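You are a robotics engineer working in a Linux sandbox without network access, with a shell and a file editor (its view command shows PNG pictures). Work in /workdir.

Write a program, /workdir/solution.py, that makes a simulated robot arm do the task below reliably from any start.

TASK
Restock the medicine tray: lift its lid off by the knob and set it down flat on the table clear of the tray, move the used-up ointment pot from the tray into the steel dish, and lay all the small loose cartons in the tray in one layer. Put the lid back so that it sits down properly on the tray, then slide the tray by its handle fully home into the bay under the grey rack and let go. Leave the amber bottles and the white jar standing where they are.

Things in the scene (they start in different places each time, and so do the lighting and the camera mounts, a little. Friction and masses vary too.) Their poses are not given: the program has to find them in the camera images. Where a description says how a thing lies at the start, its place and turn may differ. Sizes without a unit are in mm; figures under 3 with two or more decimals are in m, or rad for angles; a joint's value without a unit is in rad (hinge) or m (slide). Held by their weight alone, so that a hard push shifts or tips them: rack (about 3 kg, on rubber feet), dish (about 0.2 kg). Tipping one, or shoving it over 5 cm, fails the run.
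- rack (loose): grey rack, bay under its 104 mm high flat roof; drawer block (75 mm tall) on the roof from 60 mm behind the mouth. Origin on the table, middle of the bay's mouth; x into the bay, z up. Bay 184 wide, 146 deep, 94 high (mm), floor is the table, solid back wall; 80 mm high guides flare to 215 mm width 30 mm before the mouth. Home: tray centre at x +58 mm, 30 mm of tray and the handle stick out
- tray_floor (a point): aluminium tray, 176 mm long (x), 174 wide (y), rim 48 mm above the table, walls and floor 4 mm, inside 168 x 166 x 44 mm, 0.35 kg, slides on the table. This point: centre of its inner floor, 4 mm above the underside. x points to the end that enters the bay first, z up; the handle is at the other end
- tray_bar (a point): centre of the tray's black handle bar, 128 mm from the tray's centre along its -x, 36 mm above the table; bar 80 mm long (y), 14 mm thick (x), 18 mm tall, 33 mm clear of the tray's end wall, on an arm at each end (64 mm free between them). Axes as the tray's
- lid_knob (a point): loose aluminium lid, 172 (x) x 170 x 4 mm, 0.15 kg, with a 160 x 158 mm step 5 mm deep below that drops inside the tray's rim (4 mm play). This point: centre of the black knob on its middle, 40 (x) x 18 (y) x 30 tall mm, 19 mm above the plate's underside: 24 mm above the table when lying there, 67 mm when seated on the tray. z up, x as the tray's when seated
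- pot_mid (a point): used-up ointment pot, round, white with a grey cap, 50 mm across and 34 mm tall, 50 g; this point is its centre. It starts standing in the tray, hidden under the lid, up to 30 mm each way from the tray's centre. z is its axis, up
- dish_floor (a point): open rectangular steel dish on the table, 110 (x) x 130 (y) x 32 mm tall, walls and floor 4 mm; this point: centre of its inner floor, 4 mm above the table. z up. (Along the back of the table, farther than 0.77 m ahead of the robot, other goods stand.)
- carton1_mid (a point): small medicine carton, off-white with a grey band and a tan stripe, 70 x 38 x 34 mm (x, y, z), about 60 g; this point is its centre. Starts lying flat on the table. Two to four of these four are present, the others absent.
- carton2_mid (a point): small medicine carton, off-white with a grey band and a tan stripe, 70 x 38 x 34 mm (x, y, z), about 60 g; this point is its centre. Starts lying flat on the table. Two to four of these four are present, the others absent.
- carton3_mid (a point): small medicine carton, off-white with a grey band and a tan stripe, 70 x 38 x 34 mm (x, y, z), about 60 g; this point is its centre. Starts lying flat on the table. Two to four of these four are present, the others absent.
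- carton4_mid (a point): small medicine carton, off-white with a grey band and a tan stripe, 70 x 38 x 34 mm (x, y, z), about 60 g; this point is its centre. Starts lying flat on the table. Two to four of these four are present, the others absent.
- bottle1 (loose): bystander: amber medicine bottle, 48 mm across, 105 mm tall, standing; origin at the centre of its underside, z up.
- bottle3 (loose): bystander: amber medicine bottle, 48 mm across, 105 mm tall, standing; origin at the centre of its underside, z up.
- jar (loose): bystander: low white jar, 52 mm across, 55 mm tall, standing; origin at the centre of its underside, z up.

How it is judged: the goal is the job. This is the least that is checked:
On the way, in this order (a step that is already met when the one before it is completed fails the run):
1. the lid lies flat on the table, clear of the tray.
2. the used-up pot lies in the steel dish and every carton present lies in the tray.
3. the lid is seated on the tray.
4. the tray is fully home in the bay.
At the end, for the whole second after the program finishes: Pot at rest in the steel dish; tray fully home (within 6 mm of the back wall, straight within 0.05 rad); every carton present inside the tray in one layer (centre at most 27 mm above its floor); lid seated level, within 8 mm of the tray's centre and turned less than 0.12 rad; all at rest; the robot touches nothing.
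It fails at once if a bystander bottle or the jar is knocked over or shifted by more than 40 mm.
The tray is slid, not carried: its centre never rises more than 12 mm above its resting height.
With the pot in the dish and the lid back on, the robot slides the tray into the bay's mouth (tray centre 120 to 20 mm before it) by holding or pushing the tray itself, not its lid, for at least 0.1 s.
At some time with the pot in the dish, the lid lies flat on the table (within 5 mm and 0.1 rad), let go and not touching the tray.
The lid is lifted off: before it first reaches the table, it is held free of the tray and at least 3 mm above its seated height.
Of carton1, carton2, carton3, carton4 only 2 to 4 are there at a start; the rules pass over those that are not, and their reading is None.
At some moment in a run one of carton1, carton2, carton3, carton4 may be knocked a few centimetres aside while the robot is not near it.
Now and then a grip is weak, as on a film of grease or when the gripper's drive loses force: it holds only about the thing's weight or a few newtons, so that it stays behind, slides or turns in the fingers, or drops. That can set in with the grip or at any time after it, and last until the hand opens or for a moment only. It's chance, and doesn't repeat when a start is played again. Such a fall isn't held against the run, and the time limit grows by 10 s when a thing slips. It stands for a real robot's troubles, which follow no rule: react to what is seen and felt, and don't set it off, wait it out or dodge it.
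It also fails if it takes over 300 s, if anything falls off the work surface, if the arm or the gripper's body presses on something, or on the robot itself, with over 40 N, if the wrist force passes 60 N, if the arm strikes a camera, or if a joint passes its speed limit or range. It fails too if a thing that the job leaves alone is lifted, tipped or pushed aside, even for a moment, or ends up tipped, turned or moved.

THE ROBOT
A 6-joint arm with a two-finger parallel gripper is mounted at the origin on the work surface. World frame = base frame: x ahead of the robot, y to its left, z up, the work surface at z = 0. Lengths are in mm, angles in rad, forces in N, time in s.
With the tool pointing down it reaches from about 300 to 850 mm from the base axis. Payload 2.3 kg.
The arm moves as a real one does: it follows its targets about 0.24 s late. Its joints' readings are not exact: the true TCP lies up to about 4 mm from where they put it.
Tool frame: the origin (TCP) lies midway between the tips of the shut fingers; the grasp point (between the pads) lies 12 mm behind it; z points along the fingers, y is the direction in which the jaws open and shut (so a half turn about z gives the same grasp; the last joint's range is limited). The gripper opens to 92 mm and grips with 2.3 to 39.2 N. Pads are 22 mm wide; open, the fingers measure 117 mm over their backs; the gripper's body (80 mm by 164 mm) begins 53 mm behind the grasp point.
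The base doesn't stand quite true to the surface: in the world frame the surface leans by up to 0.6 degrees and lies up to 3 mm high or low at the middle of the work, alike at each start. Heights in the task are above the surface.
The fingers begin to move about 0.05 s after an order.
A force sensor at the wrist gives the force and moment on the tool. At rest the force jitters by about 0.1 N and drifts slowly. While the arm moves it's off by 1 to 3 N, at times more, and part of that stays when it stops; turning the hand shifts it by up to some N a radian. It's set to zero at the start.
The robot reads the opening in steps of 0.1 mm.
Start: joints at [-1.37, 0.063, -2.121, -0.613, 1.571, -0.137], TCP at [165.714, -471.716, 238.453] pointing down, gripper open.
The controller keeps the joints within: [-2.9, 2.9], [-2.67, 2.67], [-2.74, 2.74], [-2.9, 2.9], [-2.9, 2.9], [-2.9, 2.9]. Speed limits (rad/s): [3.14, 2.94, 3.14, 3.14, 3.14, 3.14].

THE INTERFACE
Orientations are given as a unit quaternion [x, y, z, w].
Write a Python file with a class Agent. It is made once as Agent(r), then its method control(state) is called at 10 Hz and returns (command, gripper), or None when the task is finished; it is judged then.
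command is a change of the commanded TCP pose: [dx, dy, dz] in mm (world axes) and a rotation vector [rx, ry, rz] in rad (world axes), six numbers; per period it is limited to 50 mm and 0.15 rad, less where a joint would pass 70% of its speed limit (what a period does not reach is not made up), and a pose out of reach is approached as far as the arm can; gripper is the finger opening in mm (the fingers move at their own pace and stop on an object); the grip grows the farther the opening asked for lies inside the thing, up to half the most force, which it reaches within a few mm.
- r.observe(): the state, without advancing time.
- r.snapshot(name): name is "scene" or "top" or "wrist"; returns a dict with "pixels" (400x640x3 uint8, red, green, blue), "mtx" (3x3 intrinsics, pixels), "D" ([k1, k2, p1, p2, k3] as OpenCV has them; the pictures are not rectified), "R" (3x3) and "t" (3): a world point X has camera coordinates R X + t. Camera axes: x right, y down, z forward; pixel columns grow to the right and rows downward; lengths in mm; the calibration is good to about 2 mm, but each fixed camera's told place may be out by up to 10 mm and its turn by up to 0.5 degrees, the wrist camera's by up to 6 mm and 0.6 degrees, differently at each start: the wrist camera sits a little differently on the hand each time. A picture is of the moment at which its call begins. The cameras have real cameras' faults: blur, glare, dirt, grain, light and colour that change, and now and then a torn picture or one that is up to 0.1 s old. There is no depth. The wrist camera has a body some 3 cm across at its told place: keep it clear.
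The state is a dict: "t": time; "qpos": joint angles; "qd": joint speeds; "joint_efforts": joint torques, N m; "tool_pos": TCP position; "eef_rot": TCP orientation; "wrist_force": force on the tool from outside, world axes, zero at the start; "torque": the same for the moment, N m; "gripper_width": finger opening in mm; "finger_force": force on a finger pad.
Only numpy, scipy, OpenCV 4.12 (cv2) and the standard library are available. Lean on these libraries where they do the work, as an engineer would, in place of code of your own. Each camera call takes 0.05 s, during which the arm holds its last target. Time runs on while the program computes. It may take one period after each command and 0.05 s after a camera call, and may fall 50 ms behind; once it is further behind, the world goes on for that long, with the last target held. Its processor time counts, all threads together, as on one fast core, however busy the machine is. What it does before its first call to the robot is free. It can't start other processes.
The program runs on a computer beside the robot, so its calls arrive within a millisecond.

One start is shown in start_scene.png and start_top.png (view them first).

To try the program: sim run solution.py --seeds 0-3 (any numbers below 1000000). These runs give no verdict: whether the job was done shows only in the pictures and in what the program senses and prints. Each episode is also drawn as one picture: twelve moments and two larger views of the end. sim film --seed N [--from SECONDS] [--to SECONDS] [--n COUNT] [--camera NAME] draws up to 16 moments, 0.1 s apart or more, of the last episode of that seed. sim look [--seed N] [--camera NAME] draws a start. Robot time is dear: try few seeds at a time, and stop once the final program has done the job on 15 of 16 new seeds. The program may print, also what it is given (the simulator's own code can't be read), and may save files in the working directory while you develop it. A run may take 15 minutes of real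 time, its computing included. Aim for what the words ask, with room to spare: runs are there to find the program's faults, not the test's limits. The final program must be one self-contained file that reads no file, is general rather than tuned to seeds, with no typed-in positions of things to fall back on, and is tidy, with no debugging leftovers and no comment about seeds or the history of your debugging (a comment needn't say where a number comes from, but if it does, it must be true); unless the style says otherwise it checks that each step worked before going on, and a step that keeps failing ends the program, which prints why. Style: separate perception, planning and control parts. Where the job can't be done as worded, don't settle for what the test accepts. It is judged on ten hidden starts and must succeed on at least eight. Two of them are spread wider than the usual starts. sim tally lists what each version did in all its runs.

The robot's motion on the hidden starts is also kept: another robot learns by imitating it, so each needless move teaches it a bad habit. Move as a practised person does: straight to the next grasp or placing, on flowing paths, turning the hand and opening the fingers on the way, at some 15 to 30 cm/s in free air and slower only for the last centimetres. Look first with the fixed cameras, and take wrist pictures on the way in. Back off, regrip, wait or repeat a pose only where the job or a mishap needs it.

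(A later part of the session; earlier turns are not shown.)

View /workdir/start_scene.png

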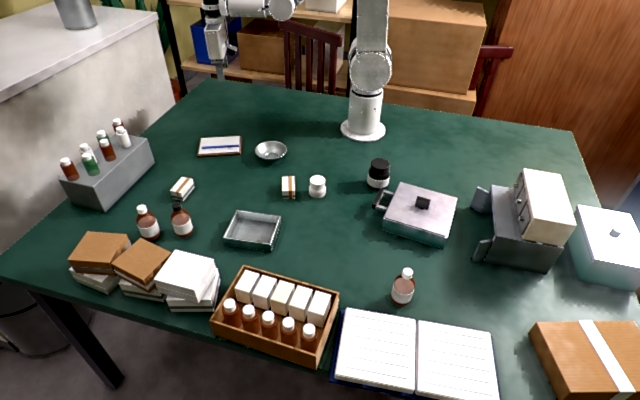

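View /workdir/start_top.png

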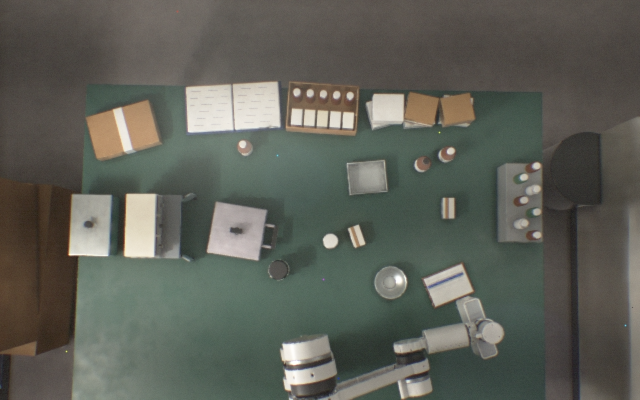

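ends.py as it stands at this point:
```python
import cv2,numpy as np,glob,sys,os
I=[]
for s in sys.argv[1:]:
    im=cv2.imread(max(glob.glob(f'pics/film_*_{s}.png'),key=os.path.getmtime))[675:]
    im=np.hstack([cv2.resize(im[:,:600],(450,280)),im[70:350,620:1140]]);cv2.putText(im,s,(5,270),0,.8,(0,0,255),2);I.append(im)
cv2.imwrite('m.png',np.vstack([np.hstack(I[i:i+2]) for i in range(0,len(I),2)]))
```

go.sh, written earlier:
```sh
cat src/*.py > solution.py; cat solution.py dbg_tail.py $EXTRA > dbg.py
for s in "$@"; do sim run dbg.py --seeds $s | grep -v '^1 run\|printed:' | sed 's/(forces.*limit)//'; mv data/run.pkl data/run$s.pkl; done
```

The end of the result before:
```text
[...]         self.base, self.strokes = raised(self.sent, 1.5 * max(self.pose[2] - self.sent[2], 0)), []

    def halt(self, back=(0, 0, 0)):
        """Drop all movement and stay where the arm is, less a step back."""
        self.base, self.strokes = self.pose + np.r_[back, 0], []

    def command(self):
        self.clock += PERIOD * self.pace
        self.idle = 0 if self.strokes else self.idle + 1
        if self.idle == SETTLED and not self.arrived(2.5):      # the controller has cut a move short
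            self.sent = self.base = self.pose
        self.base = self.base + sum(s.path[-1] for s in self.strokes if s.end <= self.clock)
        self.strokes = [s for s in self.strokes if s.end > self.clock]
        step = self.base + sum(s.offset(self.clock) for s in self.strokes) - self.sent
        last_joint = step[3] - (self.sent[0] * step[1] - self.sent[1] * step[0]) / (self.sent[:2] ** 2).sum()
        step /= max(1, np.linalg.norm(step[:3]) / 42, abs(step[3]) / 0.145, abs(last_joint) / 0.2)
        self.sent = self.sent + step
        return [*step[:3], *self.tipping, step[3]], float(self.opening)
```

```bash
cd /workdir && awk 'length>120' solution.py; grep -n -i "seed\|debug\|open(\|todo" solution.py; python3 - <<'E'
import ast,re,collections
s=open('solution.py').read()
t=ast.parse(s)
names=set()
for n in ast.walk(t):
    if isinstance(n,(ast.FunctionDef,ast.ClassDef)): names.add(n.name)
    if isinstance(n,ast.Name) and isinstance(n.ctx,ast.Store): names.add(n.id)
    if isinstance(n,ast.Attribute) and isinstance(n.ctx,ast.Store): names.add(n.attr)
    if isinstance(n,ast.arg): names.add(n.arg)
c=collections.Counter(re.findall(r'\w+',s))
print([n for n in names if c[n]<2])
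E
md5sum solution.py; sim run solution.py --seeds 2000-2007 | sed 's/(forces.*limit)//'; python3 ends.py 2000 2001 2002 2003 2004 2005 2006 2007
```

```text
[]
0bdc034bd4a0c65ce45e393b6ac8ddb8  solution.py
seed 2000: ran (63.97 s, 0.47 s of it while the program computed)
  peaks : {'wrist_N': 13.11, 'joint_speed': 0.33}
  printed:
    Done: the tray is restocked and home.
seed 2001: ran (69.43 s, 0.88 s of it while the program computed)
  peaks : {'wrist_N': 12.26, 'joint_speed': 0.39}
  printed:
    53.4 s, trying to put the lid back: the lid slipped out of the fingers.
    Done: the tray is restocked and home.
seed 2002: ran (53.66 s, 0.71 s of it while the program computed)
  peaks : {'wrist_N': 12.68, 'joint_speed': 0.34}
  printed:
    Done: the tray is restocked and home.
seed 2003: ran (46.37 s, 0.67 s of it while the program computed)
  peaks : {'wrist_N': 12.59, 'joint_speed': 0.5}
  printed:
    Done: the tray is restocked and home.
seed 2004: ran (77.76 s, 0.66 s of it while the program computed)
  peaks : {'wrist_N': 12.01, 'joint_speed': 0.36}
  printed:
    54.2 s, trying to put the lid back: the lid touched down early.
    Done: the tray is restocked and home.
seed 2005: ran (56.61 s, 0.61 s of it while the program computed)
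  peaks : {'wrist_N': 11.92, 'joint_speed': 0.34}
  printed:
    Done: the tray is restocked and home.
seed 2006: ran (50.81 s, 1.41 s of it while the program computed)
  peaks : {'wrist_N': 11.26, 'joint_speed': 0.37}
  printed:
    6.7 s: the grip on the lid is failing; gripping it again.
    32.1 s, trying to pack a carton: the carton touched down early.
    Done: the tray is restocked and home.
seed 2007: ran (72.28 s, 1.13 s of it while the program computed)
  peaks : {'wrist_N': 10.86, 'joint_speed': 0.37}
  printed:
    51.2 s, trying to pack a carton: the carton touched down early.
    61.8 s: the lid has caught on the rim; easing it in.
    Done: the tray is restocked and home.
seed 2000 drawn, picture: /workdir/pics/film_72_2000.png
seed 2001 drawn, picture: /workdir/pics/film_72_2001.png
seed 2002 drawn, picture: /workdir/pics/film_72_2002.png
seed 2003 drawn, picture: /workdir/pics/film_72_2003.png
seed 2004 drawn, picture: /workdir/pics/film_72_2004.png
seed 2005 drawn, picture: /workdir/pics/film_72_2005.png
seed 2006 drawn, picture: /workdir/pics/film_72_2006.png
seed 2007 drawn, picture: /workdir/pics/film_72_2007.png
8 run
```

View /workdir/m.png

View /workdir/pics/film_72_2004.png

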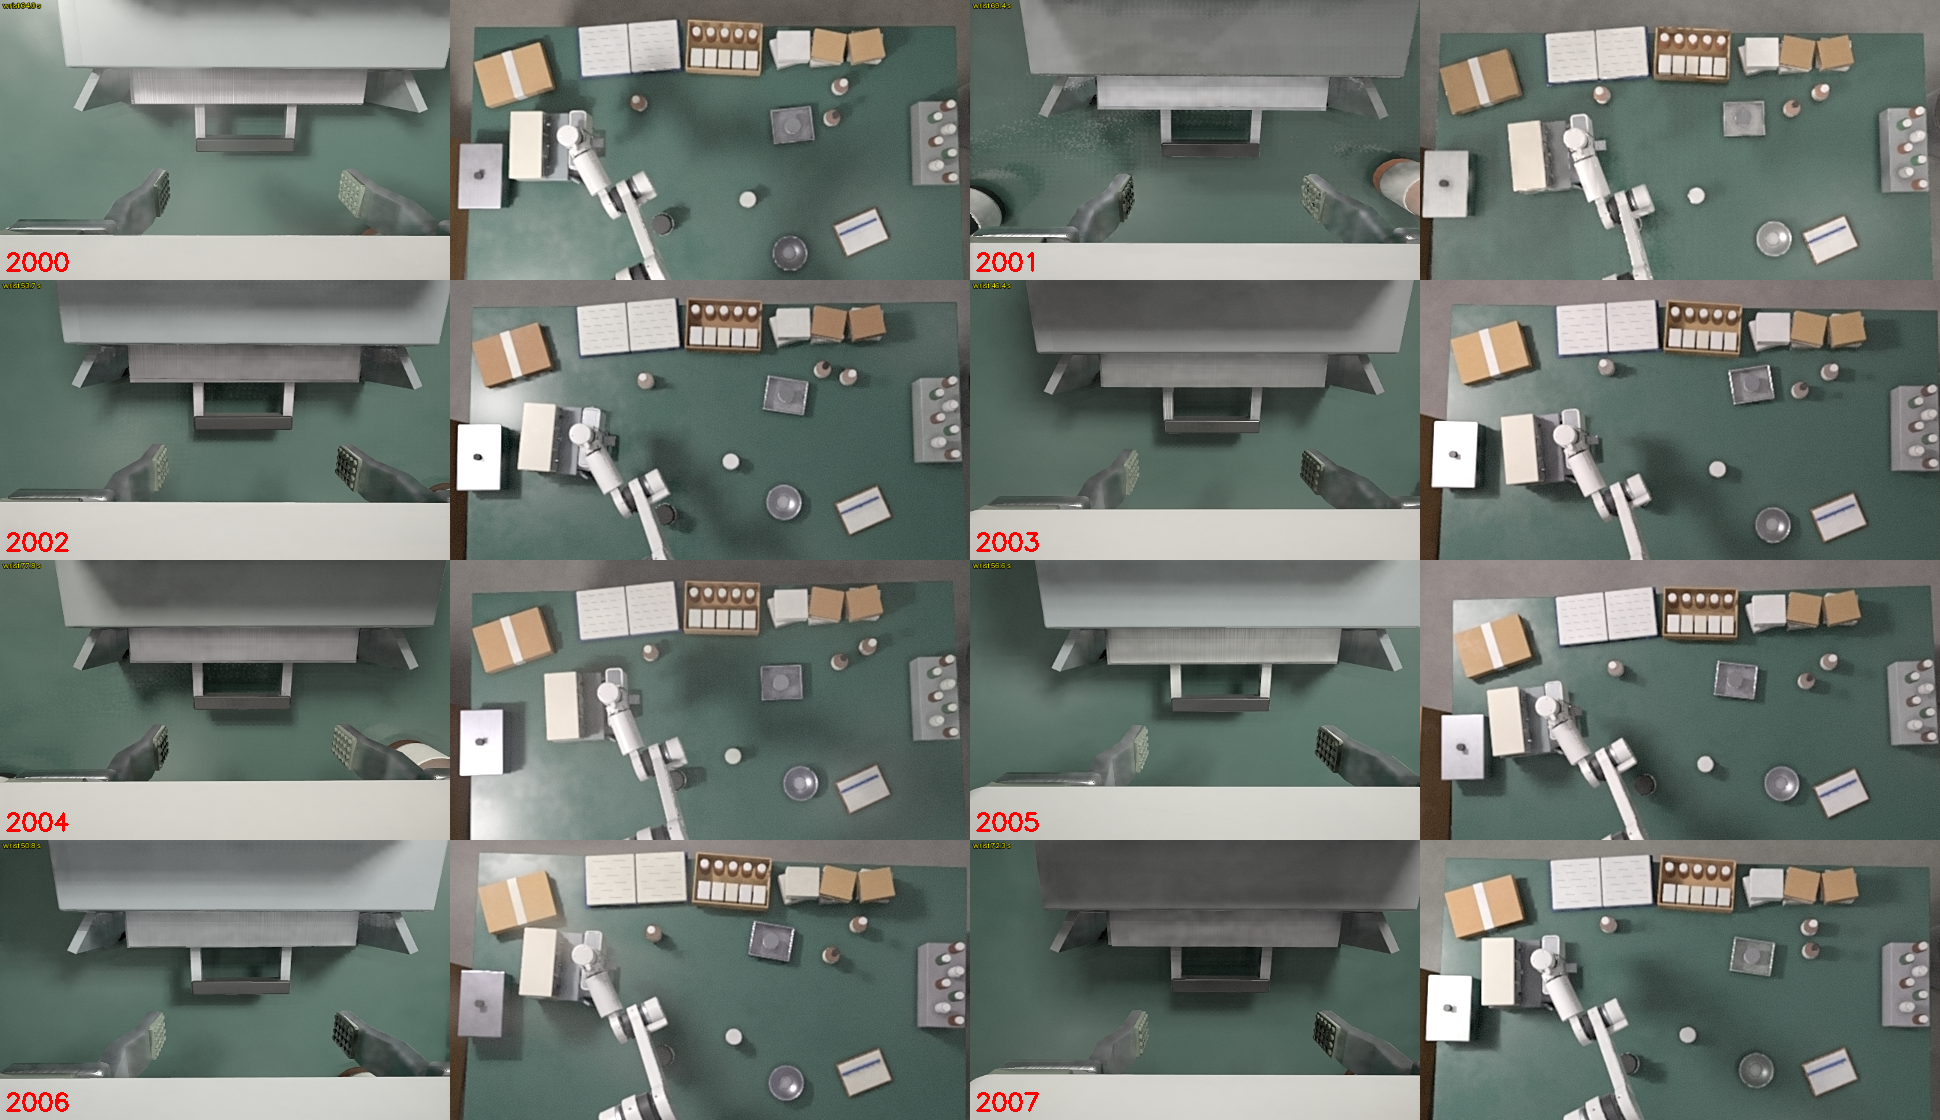

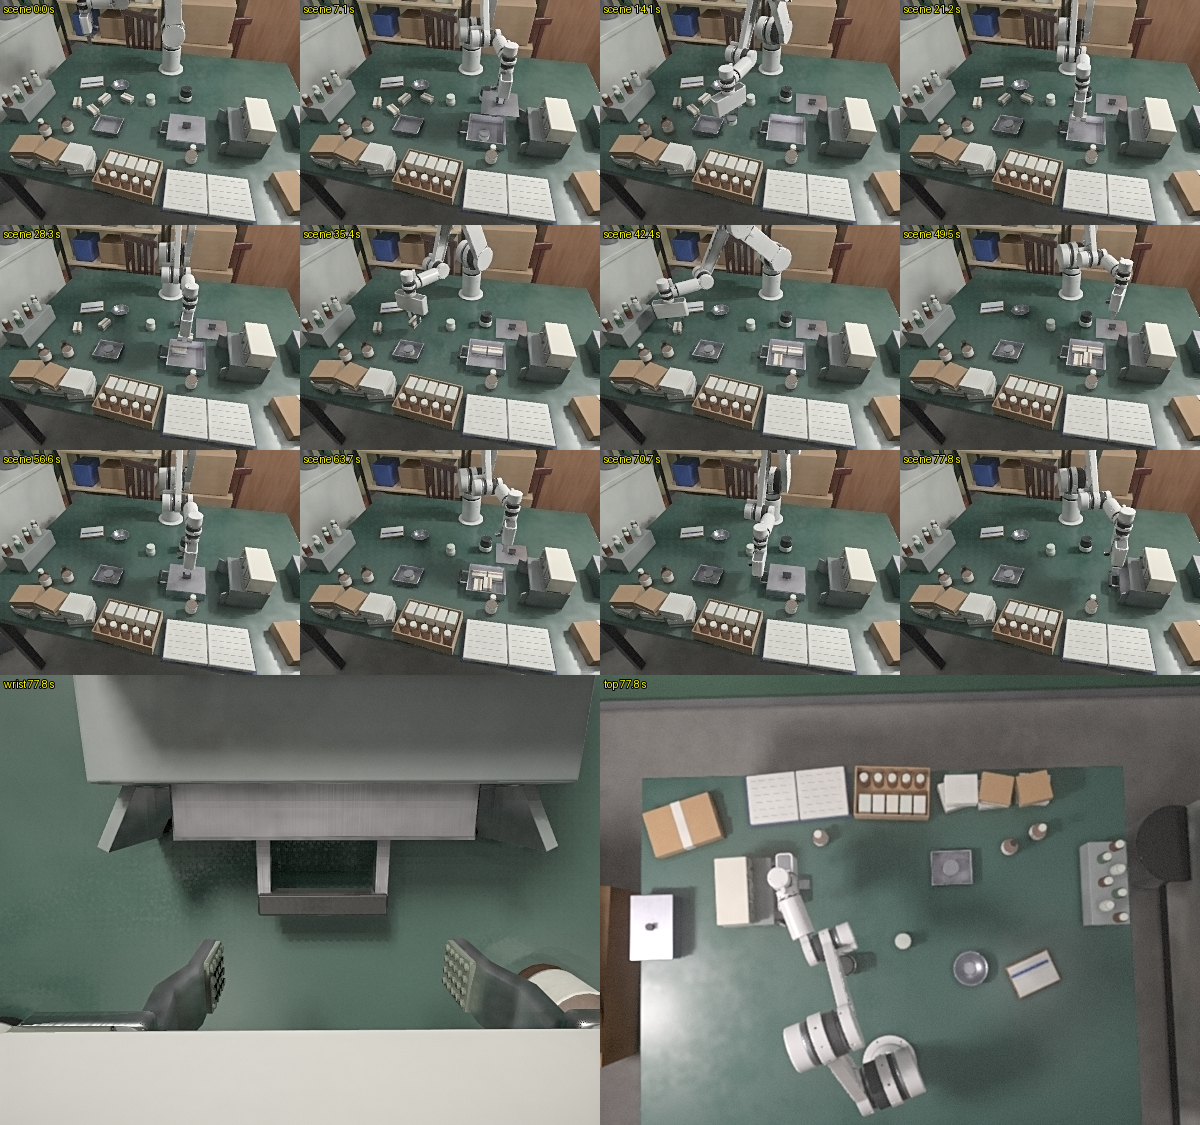

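```bash
cd /workdir && sim film --seed 2004 --from 51.5 --to 55 --n 12 --camera wrist; sim film --seed 2006 --from 29 --to 34.5 --n 12 --camera wrist; sim film --seed 2007 --from 48 --to 53.5 --n 12 --camera wrist; sim film --seed 2007 --from 59.5 --to 65 --n 12 --camera wrist; ls -t pics | head -5; cat go.sh; cat show.py
```

```text
picture: /workdir/pics/part_4_2004.png
picture: /workdir/pics/part_5_2006.png
picture: /workdir/pics/part_6_2007.png
picture: /workdir/pics/part_7_2007.png
part_7_2007.png
part_6_2007.png
part_5_2006.png
part_4_2004.png
film_72_2007.png
cat src/*.py > solution.py; cat solution.py dbg_tail.py $EXTRA > dbg.py
for s in "$@"; do sim run dbg.py --seeds $s | grep -v '^1 run\|printed:' | sed 's/(forces.*limit)//'; mv data/run.pkl data/run$s.pkl; done
from dev import *
import sys
np.set_printoptions(precision=1)
L=pickle.load(open(f'data/run{sys.argv[1]}.pkl','rb'));mode=sys.argv[2];a,b=(float(x) for x in (sys.argv[3:5] or (0,999)))
if mode=='loc':
    for i,n,g,r,sc,p,q in L['loc']:
        t,h=L['pics'][i][:2]
        if a<=t<=b: print(f'{t:.2f} {n} r{r} {sc:.2f} at {q[:2]} {q[3]:.3f} dz {p[2]-g[2]:.1f} d {(q-g)[:2]} hand {to_local(h,q[:3]).round()}')
if mode=='st':
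    for st,c,o,cpu,h in L['st']:
        if a<=st['t']<=b: print(f"{st['t']:.2f}",c,st['tool_pos'],st['wrist_force'],f"w{st['gripper_width']:.1f}/{o:.0f} f{st['finger_force']:.1f} cpu{cpu:.2f}",h)
if mode=='pic':
    I=[]
    for i,(t,h,c,vis) in enumerate(L['pics']):
        if not a<=t<=b: continue
        c['pixels']=cv2.imdecode(c['pixels'],1);vis=cv2.imdecode(vis,0)>0;im=c['pixels'].copy();v=View(c);im[~vis]//=2
        for j,n,g,r,sc,p,q in L['loc']:
            if j==i:
                for u in v.project(to_world(p,globals()[n].facing(p,v.origin)[0])): cv2.circle(im,(int(u[0]),int(u[1])),1,(255,0,0),-1)
        cv2.putText(im,f'{t:.2f}',(5,25),0,.9,(255,0,255),2);I.append(cv2.resize(im,None,fx=.7,fy=.7,interpolation=cv2.INTER_AREA))
    k=int(sys.argv[5]) if len(sys.argv)>5 else 20
    mosaic([I[j] for j in sorted(set(np.linspace(0,len(I)-1,k).astype(int)))],4)
```

View /workdir/pics/part_4_2004.png

View /workdir/pics/part_5_2006.png

View /workdir/pics/part_6_2007.png

View /workdir/pics/part_7_2007.png

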